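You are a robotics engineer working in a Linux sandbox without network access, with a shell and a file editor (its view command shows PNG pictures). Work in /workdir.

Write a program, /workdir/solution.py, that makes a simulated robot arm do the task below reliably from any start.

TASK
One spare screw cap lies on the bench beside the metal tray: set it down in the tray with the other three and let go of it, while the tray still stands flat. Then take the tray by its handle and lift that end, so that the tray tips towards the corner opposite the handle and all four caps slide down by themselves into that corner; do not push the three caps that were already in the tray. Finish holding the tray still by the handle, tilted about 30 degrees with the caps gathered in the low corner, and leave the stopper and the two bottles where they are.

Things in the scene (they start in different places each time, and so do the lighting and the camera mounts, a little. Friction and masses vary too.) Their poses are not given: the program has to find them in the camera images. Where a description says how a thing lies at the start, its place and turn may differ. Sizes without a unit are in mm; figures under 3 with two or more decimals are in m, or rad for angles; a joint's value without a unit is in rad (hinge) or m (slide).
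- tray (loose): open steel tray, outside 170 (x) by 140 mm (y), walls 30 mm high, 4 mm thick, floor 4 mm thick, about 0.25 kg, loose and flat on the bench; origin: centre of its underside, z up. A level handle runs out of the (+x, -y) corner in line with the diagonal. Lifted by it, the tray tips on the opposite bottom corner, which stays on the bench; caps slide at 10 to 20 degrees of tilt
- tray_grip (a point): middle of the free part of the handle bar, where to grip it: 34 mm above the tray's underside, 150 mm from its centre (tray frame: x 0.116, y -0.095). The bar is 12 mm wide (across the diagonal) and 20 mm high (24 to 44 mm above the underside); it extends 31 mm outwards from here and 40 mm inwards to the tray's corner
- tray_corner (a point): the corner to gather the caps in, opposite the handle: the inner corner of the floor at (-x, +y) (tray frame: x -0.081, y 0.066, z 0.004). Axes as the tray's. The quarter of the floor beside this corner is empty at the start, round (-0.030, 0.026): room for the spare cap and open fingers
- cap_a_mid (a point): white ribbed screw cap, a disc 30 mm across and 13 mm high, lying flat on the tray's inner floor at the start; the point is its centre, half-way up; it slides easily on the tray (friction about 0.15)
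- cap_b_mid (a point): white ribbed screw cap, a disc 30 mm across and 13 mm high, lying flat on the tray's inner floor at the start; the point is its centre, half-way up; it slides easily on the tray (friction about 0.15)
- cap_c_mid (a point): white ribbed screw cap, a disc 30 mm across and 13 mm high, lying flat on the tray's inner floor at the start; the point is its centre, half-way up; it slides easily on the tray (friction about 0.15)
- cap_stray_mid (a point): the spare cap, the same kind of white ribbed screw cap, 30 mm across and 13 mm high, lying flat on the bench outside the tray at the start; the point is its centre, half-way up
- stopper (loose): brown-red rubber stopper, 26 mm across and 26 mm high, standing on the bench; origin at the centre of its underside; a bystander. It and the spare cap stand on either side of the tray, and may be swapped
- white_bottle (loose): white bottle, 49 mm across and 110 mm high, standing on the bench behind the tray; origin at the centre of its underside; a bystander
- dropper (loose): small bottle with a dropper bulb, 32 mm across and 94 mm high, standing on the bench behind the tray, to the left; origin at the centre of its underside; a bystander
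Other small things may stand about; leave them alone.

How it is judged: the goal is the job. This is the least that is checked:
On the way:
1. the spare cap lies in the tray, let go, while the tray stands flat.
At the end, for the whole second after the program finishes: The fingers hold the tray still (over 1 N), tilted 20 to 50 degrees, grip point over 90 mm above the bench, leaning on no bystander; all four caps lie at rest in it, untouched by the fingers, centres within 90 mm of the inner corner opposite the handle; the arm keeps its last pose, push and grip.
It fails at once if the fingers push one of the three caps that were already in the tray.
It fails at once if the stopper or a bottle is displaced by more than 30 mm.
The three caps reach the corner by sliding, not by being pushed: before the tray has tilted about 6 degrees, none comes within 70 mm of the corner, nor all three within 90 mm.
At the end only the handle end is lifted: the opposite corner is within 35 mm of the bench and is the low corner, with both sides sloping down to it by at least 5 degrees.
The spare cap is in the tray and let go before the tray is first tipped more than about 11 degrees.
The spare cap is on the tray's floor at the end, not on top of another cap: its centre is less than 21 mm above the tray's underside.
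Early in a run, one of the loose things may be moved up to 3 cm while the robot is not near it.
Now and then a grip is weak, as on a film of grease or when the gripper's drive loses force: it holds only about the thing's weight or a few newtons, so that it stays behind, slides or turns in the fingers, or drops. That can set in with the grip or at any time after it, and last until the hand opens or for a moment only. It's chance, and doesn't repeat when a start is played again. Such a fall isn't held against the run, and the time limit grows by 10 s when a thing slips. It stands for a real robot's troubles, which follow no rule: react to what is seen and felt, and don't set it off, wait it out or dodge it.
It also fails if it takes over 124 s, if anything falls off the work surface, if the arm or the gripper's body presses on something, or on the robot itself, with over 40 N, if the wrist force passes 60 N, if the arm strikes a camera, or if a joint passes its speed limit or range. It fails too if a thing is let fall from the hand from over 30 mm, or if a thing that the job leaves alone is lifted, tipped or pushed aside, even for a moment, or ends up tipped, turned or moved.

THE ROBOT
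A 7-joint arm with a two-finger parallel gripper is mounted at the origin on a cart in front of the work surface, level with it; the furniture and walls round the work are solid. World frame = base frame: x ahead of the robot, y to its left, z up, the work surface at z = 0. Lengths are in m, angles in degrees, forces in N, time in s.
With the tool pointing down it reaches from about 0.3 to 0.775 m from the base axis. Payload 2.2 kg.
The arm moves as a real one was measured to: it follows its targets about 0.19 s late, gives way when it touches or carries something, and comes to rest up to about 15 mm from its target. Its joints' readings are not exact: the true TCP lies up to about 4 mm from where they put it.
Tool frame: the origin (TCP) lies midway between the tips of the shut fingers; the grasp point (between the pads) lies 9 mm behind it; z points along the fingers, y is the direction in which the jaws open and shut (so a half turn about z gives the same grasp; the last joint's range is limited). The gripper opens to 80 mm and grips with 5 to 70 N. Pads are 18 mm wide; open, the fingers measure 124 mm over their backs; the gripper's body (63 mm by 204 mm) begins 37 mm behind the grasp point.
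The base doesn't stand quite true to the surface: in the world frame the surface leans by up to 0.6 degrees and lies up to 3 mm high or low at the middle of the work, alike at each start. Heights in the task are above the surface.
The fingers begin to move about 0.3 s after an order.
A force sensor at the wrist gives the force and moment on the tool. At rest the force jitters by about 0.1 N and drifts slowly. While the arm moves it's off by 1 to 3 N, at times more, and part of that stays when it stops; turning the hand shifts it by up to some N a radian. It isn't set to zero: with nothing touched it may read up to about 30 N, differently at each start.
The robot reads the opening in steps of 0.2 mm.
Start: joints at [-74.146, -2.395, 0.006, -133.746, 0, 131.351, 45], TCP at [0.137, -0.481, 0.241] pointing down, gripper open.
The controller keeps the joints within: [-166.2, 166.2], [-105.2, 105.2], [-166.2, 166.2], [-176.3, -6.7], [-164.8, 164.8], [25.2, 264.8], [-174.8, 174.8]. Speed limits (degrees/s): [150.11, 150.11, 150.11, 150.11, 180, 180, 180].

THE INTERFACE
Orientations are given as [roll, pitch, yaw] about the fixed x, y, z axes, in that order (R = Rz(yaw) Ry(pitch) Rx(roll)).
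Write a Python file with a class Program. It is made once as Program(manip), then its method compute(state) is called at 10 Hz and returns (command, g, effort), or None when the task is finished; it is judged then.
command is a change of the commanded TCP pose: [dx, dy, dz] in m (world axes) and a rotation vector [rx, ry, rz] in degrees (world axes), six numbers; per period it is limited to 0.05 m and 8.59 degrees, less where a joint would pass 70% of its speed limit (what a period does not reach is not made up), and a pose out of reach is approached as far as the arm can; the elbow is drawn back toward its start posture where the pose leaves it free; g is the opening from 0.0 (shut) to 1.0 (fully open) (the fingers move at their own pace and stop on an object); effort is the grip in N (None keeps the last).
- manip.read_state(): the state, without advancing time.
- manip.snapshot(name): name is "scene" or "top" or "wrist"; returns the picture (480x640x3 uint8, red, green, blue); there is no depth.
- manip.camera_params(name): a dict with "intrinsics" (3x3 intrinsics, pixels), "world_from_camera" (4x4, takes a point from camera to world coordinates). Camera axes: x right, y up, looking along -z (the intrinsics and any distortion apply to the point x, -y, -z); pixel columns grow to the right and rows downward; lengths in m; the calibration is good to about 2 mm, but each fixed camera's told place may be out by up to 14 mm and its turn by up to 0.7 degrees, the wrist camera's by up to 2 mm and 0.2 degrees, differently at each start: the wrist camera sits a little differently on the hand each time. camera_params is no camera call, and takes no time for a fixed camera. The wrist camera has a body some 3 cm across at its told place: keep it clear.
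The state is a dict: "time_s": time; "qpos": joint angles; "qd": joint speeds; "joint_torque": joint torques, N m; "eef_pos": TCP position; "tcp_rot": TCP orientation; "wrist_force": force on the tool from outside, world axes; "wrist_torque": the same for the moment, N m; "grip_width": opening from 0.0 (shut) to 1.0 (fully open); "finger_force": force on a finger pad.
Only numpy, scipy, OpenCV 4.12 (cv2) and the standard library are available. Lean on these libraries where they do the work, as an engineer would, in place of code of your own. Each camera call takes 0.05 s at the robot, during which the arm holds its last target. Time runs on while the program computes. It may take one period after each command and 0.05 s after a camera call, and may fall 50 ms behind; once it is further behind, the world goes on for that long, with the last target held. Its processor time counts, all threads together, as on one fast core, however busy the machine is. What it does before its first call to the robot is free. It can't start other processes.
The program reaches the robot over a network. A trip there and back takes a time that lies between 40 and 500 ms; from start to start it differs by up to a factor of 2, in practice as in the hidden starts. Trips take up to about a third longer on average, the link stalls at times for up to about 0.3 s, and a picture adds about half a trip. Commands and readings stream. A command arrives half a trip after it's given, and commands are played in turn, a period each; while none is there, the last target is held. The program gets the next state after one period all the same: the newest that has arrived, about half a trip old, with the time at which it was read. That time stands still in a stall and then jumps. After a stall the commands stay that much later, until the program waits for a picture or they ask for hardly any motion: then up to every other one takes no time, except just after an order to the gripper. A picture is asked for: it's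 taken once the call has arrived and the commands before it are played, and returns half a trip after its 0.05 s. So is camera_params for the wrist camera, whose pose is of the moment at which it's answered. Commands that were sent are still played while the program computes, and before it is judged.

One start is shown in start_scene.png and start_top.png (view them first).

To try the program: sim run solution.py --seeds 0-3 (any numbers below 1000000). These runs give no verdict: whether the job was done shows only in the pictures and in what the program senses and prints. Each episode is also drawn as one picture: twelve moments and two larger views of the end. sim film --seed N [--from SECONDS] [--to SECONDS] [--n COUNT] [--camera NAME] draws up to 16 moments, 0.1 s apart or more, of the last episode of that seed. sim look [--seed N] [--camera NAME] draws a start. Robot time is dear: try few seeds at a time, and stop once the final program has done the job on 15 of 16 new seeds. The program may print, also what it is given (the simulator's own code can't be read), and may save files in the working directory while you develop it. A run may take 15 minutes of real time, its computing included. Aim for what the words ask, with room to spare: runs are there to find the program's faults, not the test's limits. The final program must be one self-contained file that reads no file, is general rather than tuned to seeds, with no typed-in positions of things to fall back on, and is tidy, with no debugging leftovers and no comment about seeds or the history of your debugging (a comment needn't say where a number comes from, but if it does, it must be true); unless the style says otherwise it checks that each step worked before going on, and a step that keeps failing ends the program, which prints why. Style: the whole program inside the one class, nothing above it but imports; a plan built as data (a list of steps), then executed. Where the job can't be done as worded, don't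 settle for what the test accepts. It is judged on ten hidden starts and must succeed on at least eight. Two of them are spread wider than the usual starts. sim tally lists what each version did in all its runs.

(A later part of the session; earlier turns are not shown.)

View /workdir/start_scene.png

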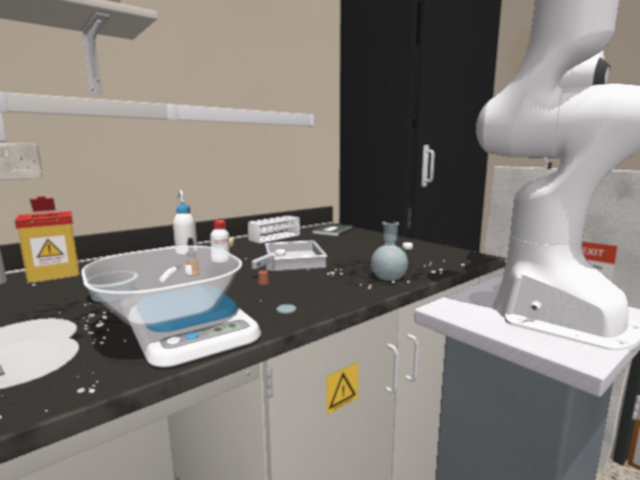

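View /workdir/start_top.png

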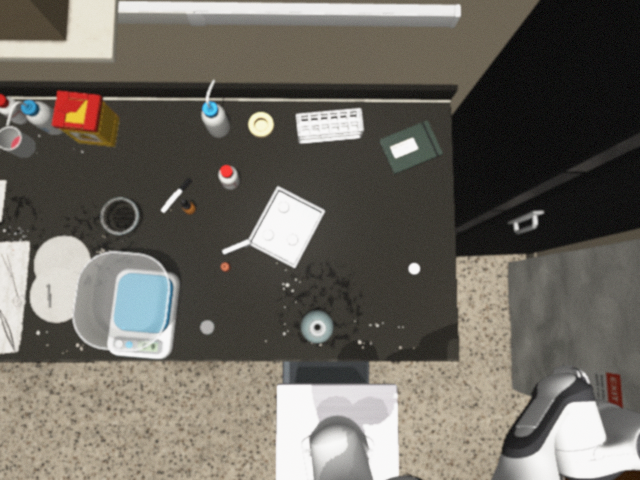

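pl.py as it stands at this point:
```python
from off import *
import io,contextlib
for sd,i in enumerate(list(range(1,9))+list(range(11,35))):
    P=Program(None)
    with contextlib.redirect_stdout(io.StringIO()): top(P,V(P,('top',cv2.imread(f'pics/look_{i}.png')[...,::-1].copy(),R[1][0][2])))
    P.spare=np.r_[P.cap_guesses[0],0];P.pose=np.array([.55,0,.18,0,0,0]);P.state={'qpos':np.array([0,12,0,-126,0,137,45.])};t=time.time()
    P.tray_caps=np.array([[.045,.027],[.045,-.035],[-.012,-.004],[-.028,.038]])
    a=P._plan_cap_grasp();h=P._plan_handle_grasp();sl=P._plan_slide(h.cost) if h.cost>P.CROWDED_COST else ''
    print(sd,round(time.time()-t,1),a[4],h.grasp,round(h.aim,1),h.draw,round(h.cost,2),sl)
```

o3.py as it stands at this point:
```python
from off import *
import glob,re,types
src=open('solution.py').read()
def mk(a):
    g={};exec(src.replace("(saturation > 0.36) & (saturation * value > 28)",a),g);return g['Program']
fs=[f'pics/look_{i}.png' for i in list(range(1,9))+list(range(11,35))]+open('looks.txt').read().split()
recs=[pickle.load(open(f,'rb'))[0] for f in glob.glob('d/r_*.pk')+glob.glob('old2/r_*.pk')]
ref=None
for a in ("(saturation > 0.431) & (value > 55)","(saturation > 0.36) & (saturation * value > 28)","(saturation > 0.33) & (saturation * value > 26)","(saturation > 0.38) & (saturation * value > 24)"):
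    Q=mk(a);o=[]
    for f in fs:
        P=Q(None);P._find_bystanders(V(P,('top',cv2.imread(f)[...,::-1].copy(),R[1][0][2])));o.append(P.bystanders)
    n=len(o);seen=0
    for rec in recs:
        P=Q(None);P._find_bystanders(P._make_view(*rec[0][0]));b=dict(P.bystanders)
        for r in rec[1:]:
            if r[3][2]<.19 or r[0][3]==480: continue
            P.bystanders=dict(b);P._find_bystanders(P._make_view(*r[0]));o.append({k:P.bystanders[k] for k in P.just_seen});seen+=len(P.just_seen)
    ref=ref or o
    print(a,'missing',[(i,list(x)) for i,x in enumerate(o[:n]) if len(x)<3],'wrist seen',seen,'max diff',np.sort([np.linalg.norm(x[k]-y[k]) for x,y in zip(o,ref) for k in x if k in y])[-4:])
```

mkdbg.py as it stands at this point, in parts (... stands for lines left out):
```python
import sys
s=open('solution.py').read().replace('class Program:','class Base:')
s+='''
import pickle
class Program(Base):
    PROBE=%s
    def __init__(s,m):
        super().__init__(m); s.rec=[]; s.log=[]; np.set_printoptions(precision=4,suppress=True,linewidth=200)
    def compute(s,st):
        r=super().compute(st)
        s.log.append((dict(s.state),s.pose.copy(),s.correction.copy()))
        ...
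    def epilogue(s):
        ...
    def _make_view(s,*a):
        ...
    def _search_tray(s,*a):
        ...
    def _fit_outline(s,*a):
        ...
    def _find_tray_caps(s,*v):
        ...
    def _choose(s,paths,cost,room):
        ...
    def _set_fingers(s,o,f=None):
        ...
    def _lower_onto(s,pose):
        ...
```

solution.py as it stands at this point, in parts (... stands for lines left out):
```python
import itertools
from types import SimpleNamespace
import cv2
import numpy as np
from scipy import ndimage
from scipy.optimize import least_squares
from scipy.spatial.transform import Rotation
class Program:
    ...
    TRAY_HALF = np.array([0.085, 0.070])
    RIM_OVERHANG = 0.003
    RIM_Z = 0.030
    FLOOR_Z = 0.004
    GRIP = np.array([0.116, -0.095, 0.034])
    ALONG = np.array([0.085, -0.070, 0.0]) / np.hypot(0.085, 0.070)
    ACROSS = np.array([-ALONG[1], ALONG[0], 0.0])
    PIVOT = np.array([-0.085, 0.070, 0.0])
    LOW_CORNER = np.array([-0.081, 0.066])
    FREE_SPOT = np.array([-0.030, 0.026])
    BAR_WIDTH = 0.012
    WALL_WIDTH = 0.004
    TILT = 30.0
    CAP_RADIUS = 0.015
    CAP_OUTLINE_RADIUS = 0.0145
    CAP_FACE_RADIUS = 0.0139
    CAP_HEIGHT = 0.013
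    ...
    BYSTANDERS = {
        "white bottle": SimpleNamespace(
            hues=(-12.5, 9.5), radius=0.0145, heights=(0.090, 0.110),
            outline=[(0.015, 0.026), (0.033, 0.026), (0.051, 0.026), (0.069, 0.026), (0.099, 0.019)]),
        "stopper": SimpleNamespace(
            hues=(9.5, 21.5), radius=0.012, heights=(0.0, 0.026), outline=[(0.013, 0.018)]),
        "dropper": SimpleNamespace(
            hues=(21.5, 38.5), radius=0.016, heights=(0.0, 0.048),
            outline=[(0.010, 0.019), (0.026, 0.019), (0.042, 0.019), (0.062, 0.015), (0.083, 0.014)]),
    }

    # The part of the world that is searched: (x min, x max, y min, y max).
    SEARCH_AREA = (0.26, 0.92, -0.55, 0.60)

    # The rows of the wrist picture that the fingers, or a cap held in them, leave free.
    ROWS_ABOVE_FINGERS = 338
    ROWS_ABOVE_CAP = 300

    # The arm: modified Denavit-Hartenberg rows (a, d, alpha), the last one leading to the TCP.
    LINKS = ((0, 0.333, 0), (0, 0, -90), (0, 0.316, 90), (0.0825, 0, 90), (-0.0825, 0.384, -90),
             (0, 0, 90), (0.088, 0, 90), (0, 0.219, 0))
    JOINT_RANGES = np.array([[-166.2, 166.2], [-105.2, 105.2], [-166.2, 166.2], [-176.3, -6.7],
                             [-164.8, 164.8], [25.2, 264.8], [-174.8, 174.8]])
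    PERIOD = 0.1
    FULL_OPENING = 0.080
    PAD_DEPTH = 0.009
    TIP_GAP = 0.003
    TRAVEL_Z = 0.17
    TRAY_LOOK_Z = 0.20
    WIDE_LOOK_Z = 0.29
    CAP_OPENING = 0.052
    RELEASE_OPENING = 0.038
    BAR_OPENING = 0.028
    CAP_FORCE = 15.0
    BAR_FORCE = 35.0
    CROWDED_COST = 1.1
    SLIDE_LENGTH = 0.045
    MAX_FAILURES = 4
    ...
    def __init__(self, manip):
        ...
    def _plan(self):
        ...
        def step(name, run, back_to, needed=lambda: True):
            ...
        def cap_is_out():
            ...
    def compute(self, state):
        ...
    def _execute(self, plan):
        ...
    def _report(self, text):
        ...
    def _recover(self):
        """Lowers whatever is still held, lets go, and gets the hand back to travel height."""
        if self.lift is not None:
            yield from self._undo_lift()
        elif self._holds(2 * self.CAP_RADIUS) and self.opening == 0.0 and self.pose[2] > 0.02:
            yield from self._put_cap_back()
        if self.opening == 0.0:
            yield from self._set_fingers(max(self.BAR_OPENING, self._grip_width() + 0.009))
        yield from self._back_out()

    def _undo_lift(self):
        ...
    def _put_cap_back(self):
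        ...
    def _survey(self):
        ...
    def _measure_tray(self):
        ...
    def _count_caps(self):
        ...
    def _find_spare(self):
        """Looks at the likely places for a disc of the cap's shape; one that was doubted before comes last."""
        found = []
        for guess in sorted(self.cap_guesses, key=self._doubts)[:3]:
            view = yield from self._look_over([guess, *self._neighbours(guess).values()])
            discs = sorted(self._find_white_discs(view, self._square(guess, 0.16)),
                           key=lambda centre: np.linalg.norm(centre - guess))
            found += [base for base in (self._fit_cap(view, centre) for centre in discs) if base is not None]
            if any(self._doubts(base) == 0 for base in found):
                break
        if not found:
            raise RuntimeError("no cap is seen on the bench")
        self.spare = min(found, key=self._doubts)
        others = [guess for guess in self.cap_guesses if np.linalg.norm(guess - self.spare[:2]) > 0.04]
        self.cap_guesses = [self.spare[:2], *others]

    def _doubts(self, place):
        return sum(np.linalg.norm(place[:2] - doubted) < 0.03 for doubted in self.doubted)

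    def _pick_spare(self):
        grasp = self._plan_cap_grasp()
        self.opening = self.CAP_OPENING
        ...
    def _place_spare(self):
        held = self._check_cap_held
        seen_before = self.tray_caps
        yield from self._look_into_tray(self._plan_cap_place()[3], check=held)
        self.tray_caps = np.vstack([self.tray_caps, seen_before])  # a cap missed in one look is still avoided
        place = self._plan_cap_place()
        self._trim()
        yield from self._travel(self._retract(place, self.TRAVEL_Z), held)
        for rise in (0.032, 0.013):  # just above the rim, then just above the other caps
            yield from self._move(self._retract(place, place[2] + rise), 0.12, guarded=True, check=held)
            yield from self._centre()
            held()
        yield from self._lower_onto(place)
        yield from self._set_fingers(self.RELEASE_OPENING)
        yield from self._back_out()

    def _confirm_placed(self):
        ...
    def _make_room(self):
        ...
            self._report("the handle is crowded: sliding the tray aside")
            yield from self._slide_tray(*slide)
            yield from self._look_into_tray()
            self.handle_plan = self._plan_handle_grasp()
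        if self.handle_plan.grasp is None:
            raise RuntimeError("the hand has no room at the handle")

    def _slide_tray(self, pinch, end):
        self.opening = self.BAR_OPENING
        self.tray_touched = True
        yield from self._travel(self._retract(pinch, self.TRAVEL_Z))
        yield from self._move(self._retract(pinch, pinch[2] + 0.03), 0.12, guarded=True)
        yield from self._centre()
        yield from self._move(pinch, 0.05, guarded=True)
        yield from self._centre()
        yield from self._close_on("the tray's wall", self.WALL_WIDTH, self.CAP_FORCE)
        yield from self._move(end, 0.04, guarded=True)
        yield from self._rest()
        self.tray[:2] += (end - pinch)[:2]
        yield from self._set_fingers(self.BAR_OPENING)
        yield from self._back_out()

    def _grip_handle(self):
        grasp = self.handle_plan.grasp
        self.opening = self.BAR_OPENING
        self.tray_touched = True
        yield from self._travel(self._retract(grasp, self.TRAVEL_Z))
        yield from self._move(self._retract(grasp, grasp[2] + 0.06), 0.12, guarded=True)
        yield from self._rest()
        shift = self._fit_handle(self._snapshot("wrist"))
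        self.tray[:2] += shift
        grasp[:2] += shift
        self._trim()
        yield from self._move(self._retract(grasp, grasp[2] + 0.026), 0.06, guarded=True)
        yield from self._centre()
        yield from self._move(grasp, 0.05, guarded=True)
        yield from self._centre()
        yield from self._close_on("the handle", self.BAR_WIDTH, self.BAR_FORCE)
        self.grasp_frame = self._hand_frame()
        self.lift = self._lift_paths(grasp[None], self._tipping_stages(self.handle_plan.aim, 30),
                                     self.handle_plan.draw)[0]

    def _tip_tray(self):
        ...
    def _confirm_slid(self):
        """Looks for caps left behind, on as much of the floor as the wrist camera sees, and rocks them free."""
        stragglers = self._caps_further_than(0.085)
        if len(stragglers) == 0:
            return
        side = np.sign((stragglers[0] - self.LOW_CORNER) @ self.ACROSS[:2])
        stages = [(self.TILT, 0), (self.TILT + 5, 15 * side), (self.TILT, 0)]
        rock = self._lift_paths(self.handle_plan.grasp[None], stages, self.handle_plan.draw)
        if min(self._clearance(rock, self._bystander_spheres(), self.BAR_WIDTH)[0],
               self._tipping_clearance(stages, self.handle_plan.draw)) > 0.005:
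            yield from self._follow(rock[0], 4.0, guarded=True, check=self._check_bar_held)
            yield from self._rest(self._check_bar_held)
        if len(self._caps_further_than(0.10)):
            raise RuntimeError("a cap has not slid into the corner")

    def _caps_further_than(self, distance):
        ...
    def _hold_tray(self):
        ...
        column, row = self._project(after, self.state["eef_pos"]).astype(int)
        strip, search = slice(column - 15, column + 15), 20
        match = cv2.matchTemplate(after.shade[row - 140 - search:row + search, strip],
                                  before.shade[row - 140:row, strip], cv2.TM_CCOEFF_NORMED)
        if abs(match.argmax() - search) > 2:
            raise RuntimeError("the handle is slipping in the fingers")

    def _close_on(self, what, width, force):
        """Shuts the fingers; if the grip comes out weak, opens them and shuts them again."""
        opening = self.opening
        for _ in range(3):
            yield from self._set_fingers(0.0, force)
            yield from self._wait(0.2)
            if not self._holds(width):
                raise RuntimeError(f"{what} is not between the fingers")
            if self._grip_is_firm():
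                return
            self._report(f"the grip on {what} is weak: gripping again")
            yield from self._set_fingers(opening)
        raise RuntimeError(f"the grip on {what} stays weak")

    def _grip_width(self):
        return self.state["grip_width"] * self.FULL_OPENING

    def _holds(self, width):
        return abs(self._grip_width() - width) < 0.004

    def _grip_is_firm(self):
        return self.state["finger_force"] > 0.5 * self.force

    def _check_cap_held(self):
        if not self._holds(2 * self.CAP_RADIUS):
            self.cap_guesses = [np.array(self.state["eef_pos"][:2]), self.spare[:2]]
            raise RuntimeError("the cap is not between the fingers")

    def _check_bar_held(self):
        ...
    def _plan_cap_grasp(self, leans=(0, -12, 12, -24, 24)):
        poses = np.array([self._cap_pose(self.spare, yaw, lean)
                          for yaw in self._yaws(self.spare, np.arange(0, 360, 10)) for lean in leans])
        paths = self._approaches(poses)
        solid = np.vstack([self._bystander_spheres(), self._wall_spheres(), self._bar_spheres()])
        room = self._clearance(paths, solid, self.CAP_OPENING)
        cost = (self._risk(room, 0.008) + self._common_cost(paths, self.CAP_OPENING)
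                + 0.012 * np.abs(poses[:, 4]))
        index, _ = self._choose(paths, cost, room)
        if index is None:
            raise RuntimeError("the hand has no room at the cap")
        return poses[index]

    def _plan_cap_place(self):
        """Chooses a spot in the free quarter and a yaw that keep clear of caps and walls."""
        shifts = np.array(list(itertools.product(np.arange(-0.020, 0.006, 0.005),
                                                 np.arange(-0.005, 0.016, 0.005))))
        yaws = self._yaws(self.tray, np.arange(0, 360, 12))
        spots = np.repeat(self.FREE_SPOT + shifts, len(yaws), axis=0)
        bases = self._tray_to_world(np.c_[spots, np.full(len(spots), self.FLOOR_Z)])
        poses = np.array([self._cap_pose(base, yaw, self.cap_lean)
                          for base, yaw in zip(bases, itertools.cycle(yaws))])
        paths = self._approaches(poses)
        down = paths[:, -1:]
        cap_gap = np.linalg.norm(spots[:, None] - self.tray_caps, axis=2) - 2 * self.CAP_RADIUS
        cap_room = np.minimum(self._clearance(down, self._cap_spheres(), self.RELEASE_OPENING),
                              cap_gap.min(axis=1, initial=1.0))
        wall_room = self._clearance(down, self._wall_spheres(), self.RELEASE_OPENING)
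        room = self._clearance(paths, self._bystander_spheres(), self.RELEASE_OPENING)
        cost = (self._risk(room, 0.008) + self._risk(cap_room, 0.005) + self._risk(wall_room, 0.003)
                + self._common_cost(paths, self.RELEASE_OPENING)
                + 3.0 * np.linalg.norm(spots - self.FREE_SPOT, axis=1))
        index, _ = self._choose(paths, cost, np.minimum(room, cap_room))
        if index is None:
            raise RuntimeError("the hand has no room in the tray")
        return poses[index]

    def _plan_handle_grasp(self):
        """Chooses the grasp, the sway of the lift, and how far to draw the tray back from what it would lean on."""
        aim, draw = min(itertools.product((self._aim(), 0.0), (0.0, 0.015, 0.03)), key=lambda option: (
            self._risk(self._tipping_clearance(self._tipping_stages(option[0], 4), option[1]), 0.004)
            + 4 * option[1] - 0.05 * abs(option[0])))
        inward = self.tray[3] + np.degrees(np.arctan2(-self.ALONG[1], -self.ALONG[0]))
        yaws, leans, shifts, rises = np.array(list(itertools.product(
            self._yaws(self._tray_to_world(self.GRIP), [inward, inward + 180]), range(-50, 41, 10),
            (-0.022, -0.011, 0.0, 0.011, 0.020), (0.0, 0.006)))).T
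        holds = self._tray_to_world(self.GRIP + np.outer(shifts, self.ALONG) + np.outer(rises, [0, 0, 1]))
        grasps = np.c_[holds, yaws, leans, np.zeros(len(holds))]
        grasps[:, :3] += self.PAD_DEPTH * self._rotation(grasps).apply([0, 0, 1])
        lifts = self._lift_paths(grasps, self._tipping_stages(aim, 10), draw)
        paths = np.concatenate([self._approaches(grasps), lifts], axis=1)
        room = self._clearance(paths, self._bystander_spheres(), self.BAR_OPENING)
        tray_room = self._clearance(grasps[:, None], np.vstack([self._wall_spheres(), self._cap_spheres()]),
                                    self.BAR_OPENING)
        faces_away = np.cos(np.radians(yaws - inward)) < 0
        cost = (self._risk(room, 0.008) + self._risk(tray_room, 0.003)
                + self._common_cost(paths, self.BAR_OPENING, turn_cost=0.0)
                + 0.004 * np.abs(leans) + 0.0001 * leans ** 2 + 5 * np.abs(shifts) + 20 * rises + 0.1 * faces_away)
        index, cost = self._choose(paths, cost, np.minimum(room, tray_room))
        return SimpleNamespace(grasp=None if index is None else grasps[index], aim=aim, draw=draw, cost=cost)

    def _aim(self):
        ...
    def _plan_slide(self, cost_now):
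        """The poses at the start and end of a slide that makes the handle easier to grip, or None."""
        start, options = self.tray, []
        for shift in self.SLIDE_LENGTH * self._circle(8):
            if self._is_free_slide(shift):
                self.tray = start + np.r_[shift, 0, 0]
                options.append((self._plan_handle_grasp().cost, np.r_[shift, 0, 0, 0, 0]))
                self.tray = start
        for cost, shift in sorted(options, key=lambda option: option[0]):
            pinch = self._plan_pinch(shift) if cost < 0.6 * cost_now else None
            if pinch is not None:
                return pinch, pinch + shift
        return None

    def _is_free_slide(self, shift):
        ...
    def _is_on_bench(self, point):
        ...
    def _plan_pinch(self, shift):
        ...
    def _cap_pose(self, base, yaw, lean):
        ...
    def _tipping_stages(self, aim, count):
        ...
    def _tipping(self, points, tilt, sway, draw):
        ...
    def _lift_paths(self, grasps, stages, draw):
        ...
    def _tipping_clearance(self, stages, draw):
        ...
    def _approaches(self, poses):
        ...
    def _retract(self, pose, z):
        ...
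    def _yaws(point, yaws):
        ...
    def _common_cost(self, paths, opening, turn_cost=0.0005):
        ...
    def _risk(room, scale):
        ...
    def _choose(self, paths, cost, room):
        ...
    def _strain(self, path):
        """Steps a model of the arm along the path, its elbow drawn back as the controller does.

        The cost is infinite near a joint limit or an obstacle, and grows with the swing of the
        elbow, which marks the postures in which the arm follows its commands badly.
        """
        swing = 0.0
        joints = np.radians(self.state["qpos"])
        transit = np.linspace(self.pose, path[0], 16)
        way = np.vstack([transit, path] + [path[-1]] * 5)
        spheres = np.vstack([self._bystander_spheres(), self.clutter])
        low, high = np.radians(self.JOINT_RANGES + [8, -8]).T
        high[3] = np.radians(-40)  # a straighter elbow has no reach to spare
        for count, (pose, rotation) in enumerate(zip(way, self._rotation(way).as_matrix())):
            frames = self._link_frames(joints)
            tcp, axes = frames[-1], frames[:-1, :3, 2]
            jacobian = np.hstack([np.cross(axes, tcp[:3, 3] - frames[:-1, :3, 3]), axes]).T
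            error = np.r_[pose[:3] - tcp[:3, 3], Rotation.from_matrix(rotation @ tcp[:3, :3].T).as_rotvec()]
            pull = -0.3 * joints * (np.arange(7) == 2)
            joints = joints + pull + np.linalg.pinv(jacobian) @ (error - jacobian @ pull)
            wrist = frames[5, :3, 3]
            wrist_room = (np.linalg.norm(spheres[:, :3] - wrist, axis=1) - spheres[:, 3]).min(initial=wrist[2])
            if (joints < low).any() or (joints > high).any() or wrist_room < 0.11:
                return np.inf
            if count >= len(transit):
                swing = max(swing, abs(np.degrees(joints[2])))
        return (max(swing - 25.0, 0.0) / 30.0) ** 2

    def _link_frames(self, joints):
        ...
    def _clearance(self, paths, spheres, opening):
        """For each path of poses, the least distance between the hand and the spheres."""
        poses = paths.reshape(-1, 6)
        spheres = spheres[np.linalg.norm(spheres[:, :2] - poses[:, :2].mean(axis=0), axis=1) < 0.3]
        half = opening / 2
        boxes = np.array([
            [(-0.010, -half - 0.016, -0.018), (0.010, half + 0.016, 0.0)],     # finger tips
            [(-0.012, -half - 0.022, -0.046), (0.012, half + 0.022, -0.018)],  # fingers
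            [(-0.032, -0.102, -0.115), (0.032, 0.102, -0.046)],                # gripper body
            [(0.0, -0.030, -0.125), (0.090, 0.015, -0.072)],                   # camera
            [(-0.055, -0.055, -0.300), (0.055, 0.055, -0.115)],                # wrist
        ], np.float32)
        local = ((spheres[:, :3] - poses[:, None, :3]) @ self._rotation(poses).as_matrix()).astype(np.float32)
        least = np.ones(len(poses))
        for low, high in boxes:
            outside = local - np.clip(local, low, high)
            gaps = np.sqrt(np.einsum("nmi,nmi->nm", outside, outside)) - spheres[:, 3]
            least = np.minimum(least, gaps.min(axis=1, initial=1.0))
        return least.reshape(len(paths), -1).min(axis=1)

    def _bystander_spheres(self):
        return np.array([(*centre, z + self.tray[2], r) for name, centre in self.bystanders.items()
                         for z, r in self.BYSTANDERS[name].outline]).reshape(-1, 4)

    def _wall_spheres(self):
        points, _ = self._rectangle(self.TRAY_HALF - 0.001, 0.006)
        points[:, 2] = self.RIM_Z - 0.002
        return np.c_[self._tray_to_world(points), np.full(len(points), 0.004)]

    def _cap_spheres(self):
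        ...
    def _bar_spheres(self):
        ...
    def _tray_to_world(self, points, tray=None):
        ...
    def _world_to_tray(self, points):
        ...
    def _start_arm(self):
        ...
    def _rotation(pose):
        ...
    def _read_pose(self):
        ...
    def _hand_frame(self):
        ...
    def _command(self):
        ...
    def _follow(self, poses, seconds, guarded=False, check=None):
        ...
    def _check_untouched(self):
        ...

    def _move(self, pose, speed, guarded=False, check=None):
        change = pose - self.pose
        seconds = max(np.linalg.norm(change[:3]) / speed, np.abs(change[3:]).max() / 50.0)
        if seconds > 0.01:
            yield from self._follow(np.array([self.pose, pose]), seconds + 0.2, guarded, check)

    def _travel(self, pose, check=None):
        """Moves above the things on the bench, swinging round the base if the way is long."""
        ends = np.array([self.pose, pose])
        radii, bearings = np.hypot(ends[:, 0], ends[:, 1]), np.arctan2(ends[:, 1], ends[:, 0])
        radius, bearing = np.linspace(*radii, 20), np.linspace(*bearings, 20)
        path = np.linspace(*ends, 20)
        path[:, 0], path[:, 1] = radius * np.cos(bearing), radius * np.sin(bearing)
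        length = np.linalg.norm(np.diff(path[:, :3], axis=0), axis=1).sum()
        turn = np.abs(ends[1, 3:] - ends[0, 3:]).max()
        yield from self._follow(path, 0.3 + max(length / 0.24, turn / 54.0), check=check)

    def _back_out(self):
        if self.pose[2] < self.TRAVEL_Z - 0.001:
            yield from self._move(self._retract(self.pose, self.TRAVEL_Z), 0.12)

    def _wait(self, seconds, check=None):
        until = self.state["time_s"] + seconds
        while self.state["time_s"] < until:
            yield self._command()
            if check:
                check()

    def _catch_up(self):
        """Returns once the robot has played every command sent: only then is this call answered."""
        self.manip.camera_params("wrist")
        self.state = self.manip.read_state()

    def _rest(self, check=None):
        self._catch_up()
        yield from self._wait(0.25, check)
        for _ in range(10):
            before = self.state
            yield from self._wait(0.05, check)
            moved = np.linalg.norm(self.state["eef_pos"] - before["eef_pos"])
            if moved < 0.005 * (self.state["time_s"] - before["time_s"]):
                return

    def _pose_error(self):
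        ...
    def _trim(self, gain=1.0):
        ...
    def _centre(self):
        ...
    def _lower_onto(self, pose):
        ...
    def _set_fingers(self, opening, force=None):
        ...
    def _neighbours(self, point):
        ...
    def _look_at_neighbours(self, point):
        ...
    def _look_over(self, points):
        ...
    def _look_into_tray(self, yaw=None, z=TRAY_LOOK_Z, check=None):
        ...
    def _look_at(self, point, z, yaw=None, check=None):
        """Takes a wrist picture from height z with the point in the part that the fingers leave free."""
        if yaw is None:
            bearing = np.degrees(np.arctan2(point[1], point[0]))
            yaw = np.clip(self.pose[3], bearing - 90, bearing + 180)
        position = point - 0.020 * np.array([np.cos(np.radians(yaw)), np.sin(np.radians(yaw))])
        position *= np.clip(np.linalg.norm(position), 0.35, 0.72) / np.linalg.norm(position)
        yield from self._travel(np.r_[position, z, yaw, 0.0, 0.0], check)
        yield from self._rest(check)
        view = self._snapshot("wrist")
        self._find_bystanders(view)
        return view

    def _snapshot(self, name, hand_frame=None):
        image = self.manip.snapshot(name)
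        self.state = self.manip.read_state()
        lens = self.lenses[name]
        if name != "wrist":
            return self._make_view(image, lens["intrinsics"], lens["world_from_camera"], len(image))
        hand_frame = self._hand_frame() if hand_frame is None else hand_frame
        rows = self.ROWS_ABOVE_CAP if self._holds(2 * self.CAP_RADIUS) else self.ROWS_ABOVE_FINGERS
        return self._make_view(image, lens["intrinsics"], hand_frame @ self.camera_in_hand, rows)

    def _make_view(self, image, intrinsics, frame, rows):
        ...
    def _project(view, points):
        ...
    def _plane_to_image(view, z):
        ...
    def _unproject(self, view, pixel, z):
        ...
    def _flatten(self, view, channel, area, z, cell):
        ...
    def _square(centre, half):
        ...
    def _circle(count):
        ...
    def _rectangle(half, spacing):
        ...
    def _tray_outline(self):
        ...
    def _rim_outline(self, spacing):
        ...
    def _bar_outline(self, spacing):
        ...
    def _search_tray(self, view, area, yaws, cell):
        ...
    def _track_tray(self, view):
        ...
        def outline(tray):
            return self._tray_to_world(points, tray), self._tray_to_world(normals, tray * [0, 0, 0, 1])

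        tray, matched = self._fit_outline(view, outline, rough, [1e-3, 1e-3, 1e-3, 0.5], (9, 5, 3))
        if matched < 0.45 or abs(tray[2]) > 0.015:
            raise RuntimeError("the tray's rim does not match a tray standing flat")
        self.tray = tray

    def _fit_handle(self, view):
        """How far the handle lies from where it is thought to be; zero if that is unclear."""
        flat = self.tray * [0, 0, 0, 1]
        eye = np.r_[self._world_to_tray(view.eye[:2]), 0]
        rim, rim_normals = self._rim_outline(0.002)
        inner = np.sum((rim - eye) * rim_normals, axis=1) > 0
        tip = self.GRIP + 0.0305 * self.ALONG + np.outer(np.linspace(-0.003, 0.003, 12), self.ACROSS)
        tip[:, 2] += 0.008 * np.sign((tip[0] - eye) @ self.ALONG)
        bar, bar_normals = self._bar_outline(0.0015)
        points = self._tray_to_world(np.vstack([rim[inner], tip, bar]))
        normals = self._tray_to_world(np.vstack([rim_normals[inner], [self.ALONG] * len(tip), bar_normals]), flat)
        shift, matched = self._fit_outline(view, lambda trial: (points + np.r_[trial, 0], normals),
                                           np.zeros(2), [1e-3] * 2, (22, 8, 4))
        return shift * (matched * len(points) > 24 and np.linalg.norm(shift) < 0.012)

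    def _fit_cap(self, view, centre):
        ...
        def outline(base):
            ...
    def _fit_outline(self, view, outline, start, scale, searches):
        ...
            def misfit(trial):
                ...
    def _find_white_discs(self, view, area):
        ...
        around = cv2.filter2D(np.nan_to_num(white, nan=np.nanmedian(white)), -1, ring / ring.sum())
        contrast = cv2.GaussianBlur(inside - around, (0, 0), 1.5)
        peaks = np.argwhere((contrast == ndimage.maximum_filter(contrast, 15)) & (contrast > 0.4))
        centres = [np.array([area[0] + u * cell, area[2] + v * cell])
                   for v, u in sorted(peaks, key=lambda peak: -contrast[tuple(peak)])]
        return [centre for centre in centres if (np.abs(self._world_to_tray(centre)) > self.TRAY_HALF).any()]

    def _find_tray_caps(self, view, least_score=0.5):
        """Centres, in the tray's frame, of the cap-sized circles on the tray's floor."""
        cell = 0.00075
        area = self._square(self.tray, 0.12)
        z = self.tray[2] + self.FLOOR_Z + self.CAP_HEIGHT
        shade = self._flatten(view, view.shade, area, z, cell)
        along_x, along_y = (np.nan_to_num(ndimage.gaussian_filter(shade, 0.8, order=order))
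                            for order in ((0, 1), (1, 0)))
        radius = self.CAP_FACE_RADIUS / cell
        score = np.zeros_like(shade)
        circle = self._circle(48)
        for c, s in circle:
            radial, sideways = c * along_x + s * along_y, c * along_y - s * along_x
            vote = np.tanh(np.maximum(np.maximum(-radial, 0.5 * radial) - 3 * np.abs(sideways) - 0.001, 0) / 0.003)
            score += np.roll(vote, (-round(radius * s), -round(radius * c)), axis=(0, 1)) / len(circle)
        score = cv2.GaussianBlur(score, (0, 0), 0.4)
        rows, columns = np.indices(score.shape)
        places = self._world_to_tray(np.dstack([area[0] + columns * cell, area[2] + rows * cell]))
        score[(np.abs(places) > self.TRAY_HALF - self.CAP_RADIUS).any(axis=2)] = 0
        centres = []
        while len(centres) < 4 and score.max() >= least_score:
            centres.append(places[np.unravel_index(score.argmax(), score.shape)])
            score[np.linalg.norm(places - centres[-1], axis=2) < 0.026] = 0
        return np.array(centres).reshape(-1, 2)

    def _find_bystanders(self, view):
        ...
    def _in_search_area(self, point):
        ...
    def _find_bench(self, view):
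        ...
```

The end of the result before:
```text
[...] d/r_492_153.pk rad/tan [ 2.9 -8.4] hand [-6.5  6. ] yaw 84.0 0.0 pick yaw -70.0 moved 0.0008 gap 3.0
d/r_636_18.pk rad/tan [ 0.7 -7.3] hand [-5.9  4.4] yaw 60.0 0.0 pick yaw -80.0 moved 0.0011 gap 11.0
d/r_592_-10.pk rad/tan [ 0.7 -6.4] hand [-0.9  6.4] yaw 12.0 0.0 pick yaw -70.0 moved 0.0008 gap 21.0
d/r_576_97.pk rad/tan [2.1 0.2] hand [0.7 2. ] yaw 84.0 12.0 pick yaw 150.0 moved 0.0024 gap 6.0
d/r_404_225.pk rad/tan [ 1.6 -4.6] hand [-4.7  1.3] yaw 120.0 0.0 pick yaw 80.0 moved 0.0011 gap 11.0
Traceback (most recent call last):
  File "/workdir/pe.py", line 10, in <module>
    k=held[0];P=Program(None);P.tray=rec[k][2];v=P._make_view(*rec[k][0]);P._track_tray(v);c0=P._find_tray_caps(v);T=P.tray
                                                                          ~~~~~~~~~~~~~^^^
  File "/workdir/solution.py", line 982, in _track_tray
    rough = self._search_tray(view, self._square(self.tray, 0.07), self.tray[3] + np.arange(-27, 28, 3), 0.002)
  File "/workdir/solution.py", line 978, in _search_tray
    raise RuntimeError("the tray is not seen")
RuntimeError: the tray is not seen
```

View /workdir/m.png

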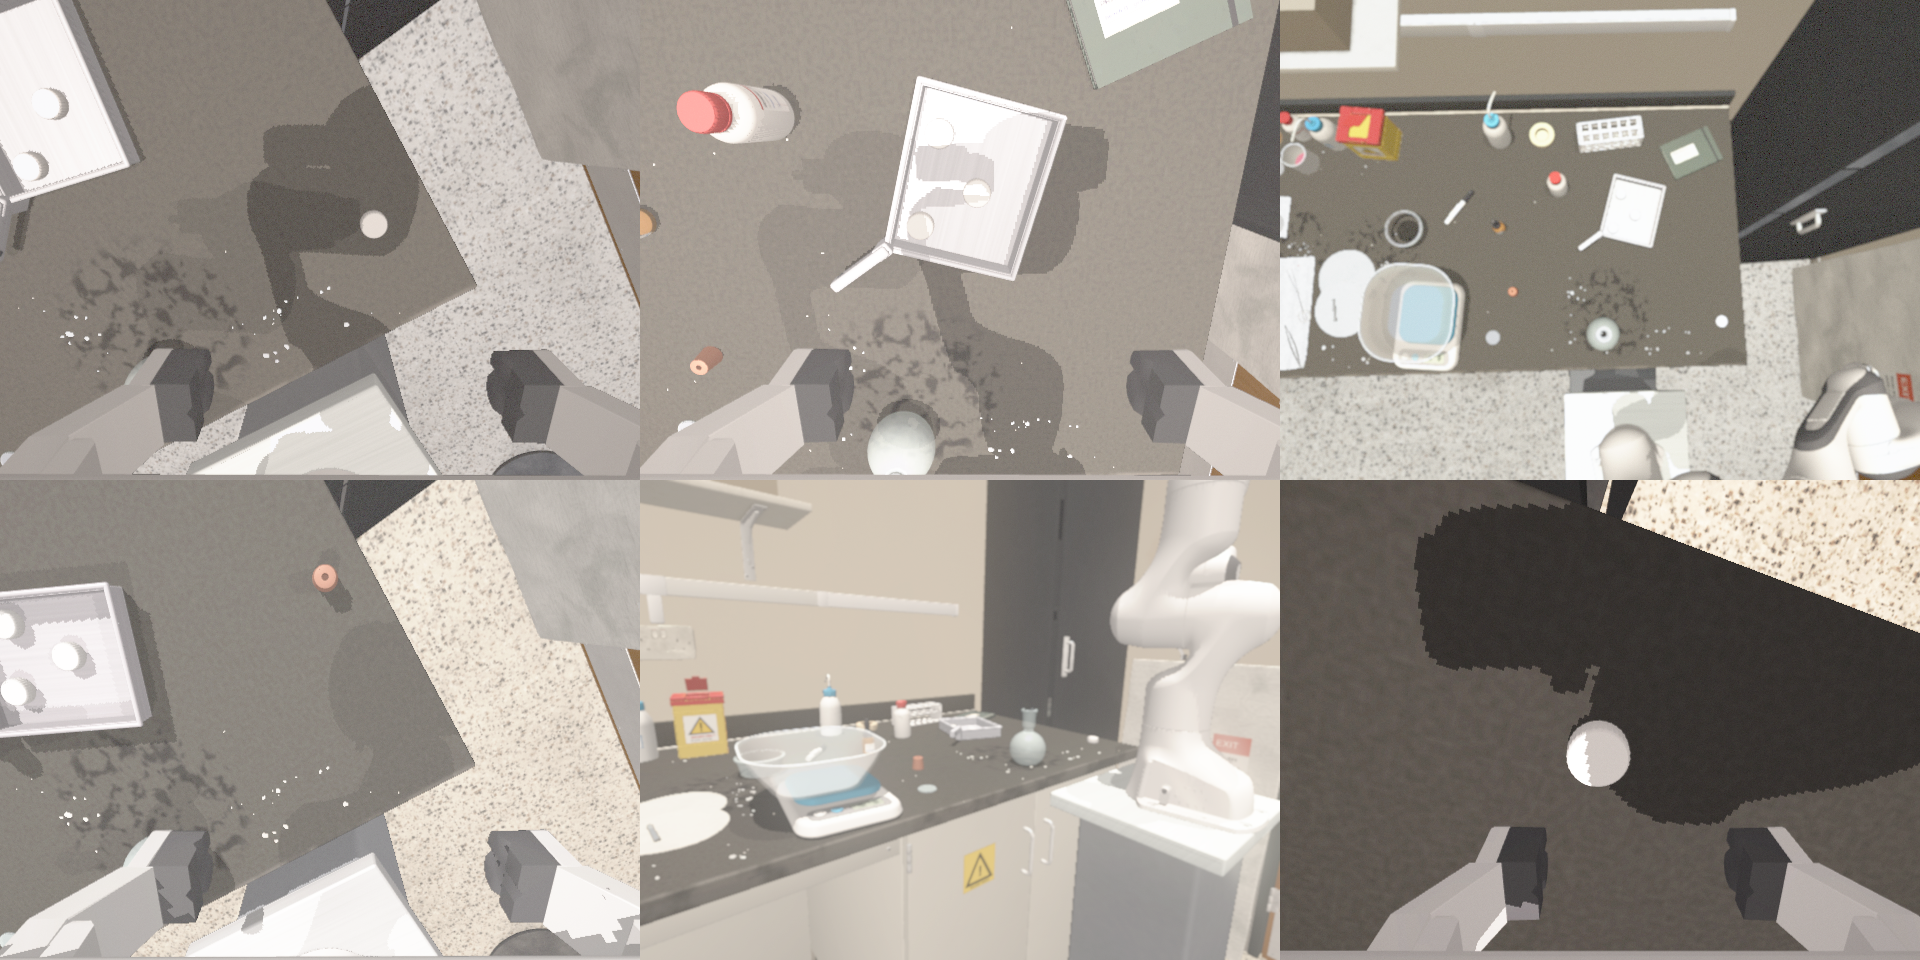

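```bash
cd /workdir; python3 - <<'E'
s=open('solution.py').read()
def rep(a,b,n=1):
    global s
    assert s.count(a)==n,(s.count(a),a)
    s=s.replace(a,b)
def between(a,b,new):
    global s
    i=s.index(a);j=s.index(b,i);s=s[:i]+new+s[j:]
# cabinet
rep("    # The rows of the wrist picture",'''    # The room's tall cabinet, with its door handle, fills everything ahead and to the right of this corner.
    CABINET_CORNER = np.array([0.545, -0.375])

    # The rows of the wrist picture''')
rep("    def _wall_spheres",'''    def _cabinet_spheres(self):
        radius = 0.03
        steps = np.arange(0.0, 0.36, radius)
        centres = [(step, 0.0) for step in steps] + [(0.0, -step) for step in steps[1:6]]
        return np.array([(*(self.CABINET_CORNER + [radius, -radius] + centre), z, radius)
                         for centre in centres for z in steps + radius])

    def _solid_spheres(self):
        """What the hand must never touch."""
        return np.vstack([self._bystander_spheres(), self._cabinet_spheres()])

    def _wall_spheres''')
rep("np.vstack([self._bystander_spheres(), self._wall_spheres(), self._bar_spheres()])","np.vstack([self._solid_spheres(), self._wall_spheres(), self._bar_spheres()])")
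rep("self._clearance(paths, self._bystander_spheres(),","self._clearance(paths, self._solid_spheres(),",3)
rep("self._clearance(rock, self._bystander_spheres(),","self._clearance(rock, self._solid_spheres(),")
rep("        spheres = np.vstack([self._bystander_spheres(), self.clutter])\n        low, high","        spheres = np.vstack([self._solid_spheres(), self.clutter])\n        low, high")
rep("[(-0.032, -0.102, -0.115), (0.032, 0.102, -0.046)]","[(-0.032, -0.102, -0.160), (0.032, 0.102, -0.046)]")
rep("wrist_room < 0.11","wrist_room < 0.10")
between("    def _travel","    def _back_out",'''    def _travel(self, pose, check=None):
        """Moves above the things on the bench, swinging round the base and turning only well off the cabinet."""
        yield from self._move(self._off_cabinet(self.pose), 0.15, check=check)
        ends = np.array([self.pose, self._off_cabinet(pose)])
        radii, bearings = np.hypot(ends[:, 0], ends[:, 1]), np.arctan2(ends[:, 1], ends[:, 0])
        radius, bearing = np.linspace(*radii, 40), np.linspace(*bearings, 40)
        path = np.linspace(*ends, 40)
        path[:, 0], path[:, 1] = radius * np.cos(bearing), radius * np.sin(bearing)
        for point in path[1:-1]:
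            while self._cabinet_gap(point)[0] < -0.001:
                point[:2] *= 0.995
        steps = np.diff(path, axis=0)
        times = np.r_[0, np.cumsum(np.maximum(np.linalg.norm(steps[:, :3], axis=1) / 0.24,
                                              np.abs(steps[:, 3:]).max(axis=1) / 54.0) + 1e-6)]
        even = np.array([np.interp(np.linspace(0, times[-1], 40), times, column) for column in path.T]).T
        yield from self._follow(even, 0.3 + times[-1], check=check)
        yield from self._move(pose, 0.15, guarded=True, check=check)

    def _cabinet_gap(self, pose):
        """The room to spare for turning the hand freely at the pose, and the direction away from the cabinet."""
        way = np.array([min(pose[0] - self.CABINET_CORNER[0], 0.0), max(pose[1] - self.CABINET_CORNER[1], 0.0)])
        distance = np.linalg.norm(way)
        needed = 0.135 + 0.2 * abs(np.sin(np.radians(pose[4])))
        return distance - needed, way / distance if distance > 0 else np.array([-1.0, 1.0])

    def _off_cabinet(self, pose):
        pose = pose.copy()
        while (gap := self._cabinet_gap(pose))[0] < -0.001:
            pose[:2] -= gap[0] * gap[1]
        return pose

''')
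rep("self._travel(np.r_[position, z, yaw, 0.0, 0.0], check)","self._travel(self._off_cabinet(np.r_[position, z, yaw, 0.0, 0.0]), check)")
# close look before placing
rep('''        for rise in (0.032, 0.013):  # just above the rim, then just above the other caps
            yield from self._move(self._retract(place, place[2] + rise), 0.12, guarded=True, check=held)
''','''        yield from self._line_up(place, held)
        for rise in (0.030, 0.013):  # just above the rim, then just above the other caps
            yield from self._move(self._retract(place, place[2] + rise), 0.06, guarded=True, check=held)
''')
between('''        yield from self._move(self._retract(grasp, grasp[2] + 0.06)''','''        yield from self._move(self._retract(grasp, grasp[2] + 0.026)''','''        yield from self._line_up(grasp)
''')
rep("    def _close_on",'''    def _line_up(self, pose, check=None):
        """Stops above a pose at the tray for a close look, and shifts the tray and the pose to what is seen."""
        yield from self._move(self._retract(pose, pose[2] + 0.06), 0.12, guarded=True, check=check)
        yield from self._rest(check)
        shift = self._fit_tray_shift(self._snapshot("wrist"))
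        self.tray[:2] += shift
        pose[:2] += shift
        self._trim()

    def _close_on''')
rep('''    def _fit_handle(self, view):
        """How far the handle lies from where it is thought to be; zero if that is unclear."""''','''    def _fit_tray_shift(self, view):
        """How far the tray lies from where it is thought to be, in a close view; zero if that is unclear."""''')
rep("(22, 8, 4))","(24, 8, 4))")
rep("cap_gap = np.linalg.norm(spots[:, None] - self.tray_caps, axis=2) - 2 * self.CAP_RADIUS","cap_gap = np.linalg.norm(spots[:, None] - self.tray_caps, axis=2) - 2 * self.CAP_RADIUS - 0.003")
rep("np.arange(-0.020, 0.006, 0.005)","np.arange(-0.025, 0.006, 0.005)")
rep('''        yield from self._move(self._retract(pinch, pinch[2] + 0.03), 0.12, guarded=True)
''','''        start = pinch.copy()
        yield from self._line_up(pinch)
        yield from self._move(self._retract(pinch, pinch[2] + 0.02), 0.06, guarded=True)
''')
rep('''        yield from self._move(end, 0.04, guarded=True)
        yield from self._rest()
        self.tray[:2] += (end - pinch)[:2]''','''        yield from self._move(pinch + shift, 0.04, guarded=True)
        yield from self._centre()
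        self.tray[:2] += shift[:2]''')
rep("        start = pinch.copy()\n","")
rep("def _slide_tray(self, pinch, end):","def _slide_tray(self, pinch, shift):")
rep("return pinch, pinch + shift","return pinch, shift")
rep('"""The poses at the start and end of a slide that makes the handle easier to grip, or None."""','"""The grasp on a wall and the shift of a slide that makes the handle easier to grip, or None."""')
rep("self.ROWS_ABOVE_CAP if self._holds(2 * self.CAP_RADIUS) else","self.ROWS_ABOVE_CAP if self._holds_cap() else")
rep("elif self._holds(2 * self.CAP_RADIUS) and self.opening == 0.0 and self.pose[2] > 0.02:","elif self._holds_cap() and self.pose[2] > 0.02:")
rep("        if not self._holds(2 * self.CAP_RADIUS):\n","        if not self._holds_cap():\n")
rep("    def _grip_is_firm",'''    def _holds_cap(self):
        return self.opening == 0.0 and self._holds(2 * self.CAP_RADIUS)

    def _grip_is_firm''')
# a cap standing on its rim
between("            view = yield from self._look_over([guess","            discs = sorted",'''            points = [guess, *self._neighbours(guess).values()]
            view = yield from self._look_over(points)
            standing = self._find_standing_cap(view, guess) if self.spare_handled else None
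            if standing is not None:
                self._report("the cap stands on its rim: laying it flat")
                yield from self._topple(*standing)
                view = yield from self._look_over(points)
''')
rep("    def _doubts",'''    def _topple(self, centre, axis):
        """Pushes the top of a standing cap along its axis, with the fingers shut."""
        start, end = self._plan_topple(centre, axis)
        self.opening = 0.0
        yield from self._travel(self._retract(start, self.TRAVEL_Z))
        yield from self._move(start, 0.1, guarded=True)
        yield from self._centre()
        yield from self._move(end, 0.025, guarded=True)
        yield from self._back_out()

    def _doubts''')
rep("    def _plan_cap_place",'''    def _plan_topple(self, centre, axis):
        """The start and end of the push; of the two ways, the one towards the tray is further from an edge."""
        options = []
        for way in (axis, -axis):
            for yaw in self._yaws(centre, np.degrees(np.arctan2(way[1], way[0])) + np.arange(0, 360, 90)):
                options.append([np.r_[centre + run * way, self.tray[2] + 0.021, yaw, 0, 0] for run in (-0.036, 0.006)])
        options = np.array(options)
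        paths = np.concatenate([self._approaches(options[:, 0]), self._approaches(options[:, 1])[:, ::-1]], axis=1)
        room = self._clearance(paths, np.vstack([self._solid_spheres(), self._wall_spheres(), self._bar_spheres()]), 0)
        cost = (self._risk(room, 0.008) + self._common_cost(paths, 0)
                + 10 * np.linalg.norm(options[:, 1, :2] - self.tray[:2], axis=1))
        index, _ = self._choose(paths, cost, room)
        if index is None:
            raise RuntimeError("the hand has no room at the standing cap")
        return options[index]

    def _plan_cap_place''')
rep("    def _find_tray_caps",'''    def _find_standing_cap(self, view, guess):
        """The centre and the axis of a cap that has come to rest on its rim near the guess, or None."""
        cell, area = 0.001, self._square(guess, 0.16)
        white = self._flatten(view, view.image.min(axis=2).astype(np.float32), area, self.CAP_RADIUS, cell)
        light = (np.nan_to_num(white) > 1.9 * np.nanmedian(white)).astype(np.uint8)
        unseen = cv2.dilate(np.isnan(white).astype(np.uint8), np.ones((7, 7)), borderValue=1)
        for contour in cv2.findContours(light, cv2.RETR_EXTERNAL, cv2.CHAIN_APPROX_NONE)[0]:
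            middle, sides, angle = cv2.minAreaRect(contour)
            centre = np.array([area[0], area[2]]) + cell * np.array(middle)
            cap_sized = 0.010 < cell * min(sides) < 0.022 and 0.027 < cell * max(sides) < 0.035
            whole = not unseen[contour[:, 0, 1], contour[:, 0, 0]].any()
            if cap_sized and whole and cv2.contourArea(contour) > 0.75 * sides[0] * sides[1]:
                angle = np.radians(angle + 90 * (sides[1] < sides[0]))
                return centre, np.array([np.cos(angle), np.sin(angle)])
        return None

    def _find_tray_caps''')
open('solution.py','w').write(s)
E
python3 mkdbg.py; python3 pl.py | awk '{print $1,$2,$3,$(NF-1),$NF}' | tr '\n' '|'; python3 - <<'E'
import pickle,glob,numpy as np
from solution import Program
n=0
for f in glob.glob('d/r_*.pk')+glob.glob('old2/r_*.pk'):
    for a,t,tray,pose in pickle.load(open(f,'rb'))[0]:
        if a[3]!=480 and pose[2]>.28:
            P=Program(None);n+=1;r=P._find_standing_cap(P._make_view(*a),pose[:2])
            if r: print('false standing',f,t,r)
print(n)
E
```

```text
0 0.3 -24.0 0.0 0.0|1 0.2 0.0 0.0 0.62|2 0.2 24.0 0.0 0.2|3 0.2 0.0 0.0 0.02|4 0.3 0.0 0.0 0.0|5 0.5 0.0 0.0 0.23|6 0.3 12.0 0.0 0.03|7 0.2 24.0 0.0 0.4|8 0.2 0.0 0.0 0.01|9 0.2 0.0 0.0 0.0|10 0.2 0.0 0.0 0.0|11 0.2 0.0 0.0 0.99|12 0.2 0.0 0.015 0.0|13 0.2 12.0 0.0 0.6|14 0.2 0.0 0.0 0.0|15 0.2 12.0 0.0 0.0|16 0.2 0.0 0.0 0.0|17 0.2 0.0 0.0 0.0|18 0.4 12.0 0.0 0.06|19 0.2 0.0 0.0 0.03|20 0.4 0.0 0.0 0.01|21 0.2 0.0 0.0 0.28|22 0.2 0.0 0.0 0.03|23 0.4 0.0 0.0 0.01|24 0.2 0.0 0.0 0.0|25 1.1 0.0 0. ]))|26 0.2 -24.0 0.0 0.1|27 0.3 0.0 0.0 0.03|28 1.2 -24.0 0. ]))|29 0.3 0.0 0.0 0.44|30 0.2 0.0 0.0 0.67|31 1.8 0.0 0. ]))|46
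```

```bash
cd /workdir; cat > cab.py <<'E'
from solution import *
class Q(Program):
    def _command(s): s.tr.append(s.pose.copy())
    def _check_untouched(s): pass
def mk(tray):
    P=Q(None);P.tray=np.array(tray,float);P.pose=np.array([.137,-.481,.241,-74.1,0,0]);P.state={'qpos':np.array([0,12,0,-126,0,137,45.]),'wrist_force':np.zeros(3)};P.tr=[];return P
def rep(P):
    T=np.array(P.tr);d=np.diff(T,axis=0)
    return 'min room %.3f max step %.3f m %.1f deg, %.1f s'%(min(P._clearance(t[None,None],P._cabinet_spheres(),.08)[0] for t in T),np.linalg.norm(d[:,:3],axis=1).max(),np.abs(d[:,3:]).max(),len(T)/10)
for cap in ((.55,-.28),(.6,-.3),(.68,-.29),(.5,-.31),(.33,-.3)):
    P=mk([.62,-.05,0,90]);P.spare=np.r_[cap,0]
    list(P._travel(np.array([.62,-.05,.29,-74,0,0])));list(P._travel(P._off_cabinet(np.r_[cap,.29,-74,0,0])));g=P._plan_cap_grasp();list(P._travel(P._retract(g,.17)));list(P._move(g,.1));list(P._back_out());list(P._travel(np.array([.6,0,.2,150,0,0])));list(P._travel(np.array([.137,-.481,.241,-74.1,0,0])))
    print(cap,g.round(2),rep(P))
for tray in ([.6,-.14,0,310],[.65,-.15,0,300],[.55,-.17,0,350],[.68,-.2,0,200],[.62,-.2,0,120]):
    P=mk(tray);list(P._travel(P._off_cabinet(np.r_[tray[:2],.2,-74,0,0])));h=P._plan_handle_grasp()
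    if h.grasp is not None: list(P._travel(P._retract(h.grasp,.17)))
    print(tray,h,rep(P))
E
python3 cab.py
sed 's/^class Program(Base)/class Dbg(Base)/' dbg.py > inj1.py; cat >> inj1.py <<E
class Program(Dbg):
    n=0;m=0
    def _command(s):
        c,g,f=super()._command()
        if s.spare_handled and s.opening==0 and s.lift is None and s.pose[2]>.171 and s.n<7:
            s.n+=1
            if s.n>1: g=.45
        return c,g,f
E
rm d/r_*; sim run inj1.py --seeds 54 | cut -c1-190
```

```text
(0.55, -0.28) [  0.55  -0.28   0.   100.     0.     0.  ] min room 0.030 max step 0.032 m 7.5 deg, 18.5 s
(0.6, -0.3) [ 0.6 -0.3  0.  90.  12.   0. ] min room 0.039 max step 0.032 m 7.5 deg, 18.8 s
(0.68, -0.29) [ 0.68 -0.29  0.   90.    0.    0.  ] min room 0.029 max step 0.032 m 7.5 deg, 18.6 s
(0.5, -0.31) [  0.5   -0.31   0.   130.     0.     0.  ] min room 0.036 max step 0.032 m 7.5 deg, 19.7 s
seed 54: stopped at 124.01 s: out of time (124.01 s, 2.12 s of it while the program computed)
  peaks (forces smoothed over 0.04 s; joint_speed as a share of its limit): {'wrist_N': 1.95, 'joint_speed': 0.41}
  printed:
       top [  0.6     0.094   0.    308.   ]
    [  1.1 s] survey the bench: done
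       fit [  0.5924   0.094    0.0003 307.8163] 0.88
       caps [[-45.0, -17.0], [42.0, -40.0], [35.0, 22.0]]  {'d': array([0.553 , 0.2433]), 's': array([0.5738, 0.3783]), 'w': array([0.6766, 0.3096])}
    [  9.9 s] measure the tray: done
       fit [ 0.5534 -0.2833  0.005 ] 1.0
    [ 14.1 s] find the spare cap: done
       choose cost 0.12 (0.12) room 0.039
       fit [ 0.5527 -0.2783 -0.0024] 1.0
       fingers 27.1 [  0.5527  -0.2783   0.0006 100.       0.       0.    ] err [ 0.1486  0.2475 -0.4609  0.1085 -0.0734 -0.1062] w 29.2 F 15.0 [-0.0784  0.3453  0.0475]
    [ 30.0 s] pick up the spare cap: done
       choose cost 1.05 (1.05) room 0.013
    [ 31.9 s] set the cap in the tray: failed, the cap is not between the fingers
       fingers 33.6 [ 0.5905  0.01    0.1937 68.4287  0.      0.    ] err [-12.8922   1.7069   7.5597   0.0782   1.482   -0.8955] w 44.6 F 0.0 [ 0.063   0.9909 -0.3246]
       fit [  0.5887   0.0974   0.0007 308.1409] 0.8
       caps [[34.0, 22.0], [-46.0, -16.0], [41.0, -40.0]]  {'d': array([0.5529, 0.2505]), 's': array([0.5673, 0.3804]), 'w': array([0.6688, 0.3142])}
       fit [  0.5889   0.0972   0.0009 308.1689] 0.89
       caps [[42.0, -39.0], [34.0, 22.0], [-46.0, -17.0]]  {'d': array([0.5529, 0.2505]), 's': array([0.5673, 0.3804]), 'w': array([0.6688, 0.3142])}
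    [ 39.3 s] see if the cap fell in: done
    [ 42.7 s] the cap stands on its rim: laying it flat
       choose cost 2.86 (2.86) room 0.057
    [ 55.7 s] the cap stands on its rim: laying it flat
       choose cost 2.73 (2.73) room 0.048
       fit [ 0.552  -0.2883  0.1805] 0.0
    [ 65.5 s] find the spare cap: failed, no cap is seen on the bench
       fingers 67.0 [ 0.5453 -0.24    0.29   66.0375  0.      0.    ] err [-9.2835  0.0962  4.2834 -0.382   2.0848  1.5786] w 28.0 F 0.0 [-0.1607  0.0555  0.0243]
    [ 71.8 s] survey the bench: done
       fit [  0.5922   0.0941   0.0004 307.8558] 0.89
       caps [[-45.0, -17.0], [42.0, -39.0], [34.0, 22.0]]  {'d': array([0.553 , 0.2433]), 's': array([0.5738, 0.3783]), 'w': array([0.677 , 0.3097])}
    [ 80.7 s] measure the tray: done
       fit [  0.5908   0.0984   0.0009 308.2669] 0.79
       caps [[-46.0, -17.0], [42.0, -39.0], [35.0, 21.0]]  {'d': array([0.5534, 0.2502]), 's': array([0.5672, 0.3804]), 'w': array([0.6688, 0.3143])}
       fit [  0.5899   0.0989   0.0009 307.903 ] 0.95
       caps [[-45.0, -16.0], [42.0, -39.0], [35.0, 23.0]]  {'d': array([0.5469, 0.2547]), 's': array([0.5672, 0.3804]), 'w': array([0.6688, 0.3143])}
    [ 86.8 s] see if the cap fell in: done
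       fit [0.3161 0.3457 0.0593] 1.0
       fit [ 0.796  -0.2064  0.0808] 0.44
       fit [ 0.7976 -0.2015  0.0804] 0.42
    [ 98.2 s] find the spare cap: failed, no cap is seen on the bench
    [103.6 s] survey the bench: done
       fit [  0.5922   0.0941   0.0004 307.8282] 0.89
       caps [[-45.0, -17.0], [42.0, -39.0], [35.0, 23.0]]  {'d': array([0.553 , 0.2433]), 's': array([0.5738, 0.3782]), 'w': array([0.6769, 0.3096])}
    [112.5 s] measure the tray: done
       fit [  0.5908   0.0984   0.0009 308.2534] 0.79
       caps [[-46.0, -17.0], [42.0, -39.0], [35.0, 22.0]]  {'d': array([0.5533, 0.2503]), 's': array([0.5672, 0.3802]), 'w': array([0.6688, 0.3143])}
       fit [  0.5899   0.0989   0.0008 307.8959] 0.95
       caps [[-45.0, -16.0], [42.0, -39.0], [34.0, 23.0]]  {'d': array([0.5468, 0.2548]), 's': array([0.5672, 0.3802]), 'w': array([0.6688, 0.3143])}
    [118.7 s] see if the cap fell in: done
       fit [0.3162 0.3456 0.0597] 1.0
seed 54 drawn, picture: /workdir/pics/film_29_54.png
1 run
Traceback (most recent call last):
  File "/workdir/cab.py", line 12, in <module>
    list(P._travel(np.array([.62,-.05,.29,-74,0,0])));list(P._travel(P._off_cabinet(np.r_[cap,.29,-74,0,0])));g=P._plan_cap_grasp();list(P._travel(P._retract(g,.17)));list(P._move(g,.1));list(P._back_out());list(P._travel(np.array([.6,0,.2,150,0,0])));list(P._travel(np.array([.137,-.481,.241,-74.1,0,0])))
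                                                                                                                ~~~~~~~~~~~~~~~~~^^
  File "/workdir/solution.py", line 472, in _plan_cap_grasp
    raise RuntimeError("the hand has no room at the cap")
RuntimeError: the hand has no room at the cap
```

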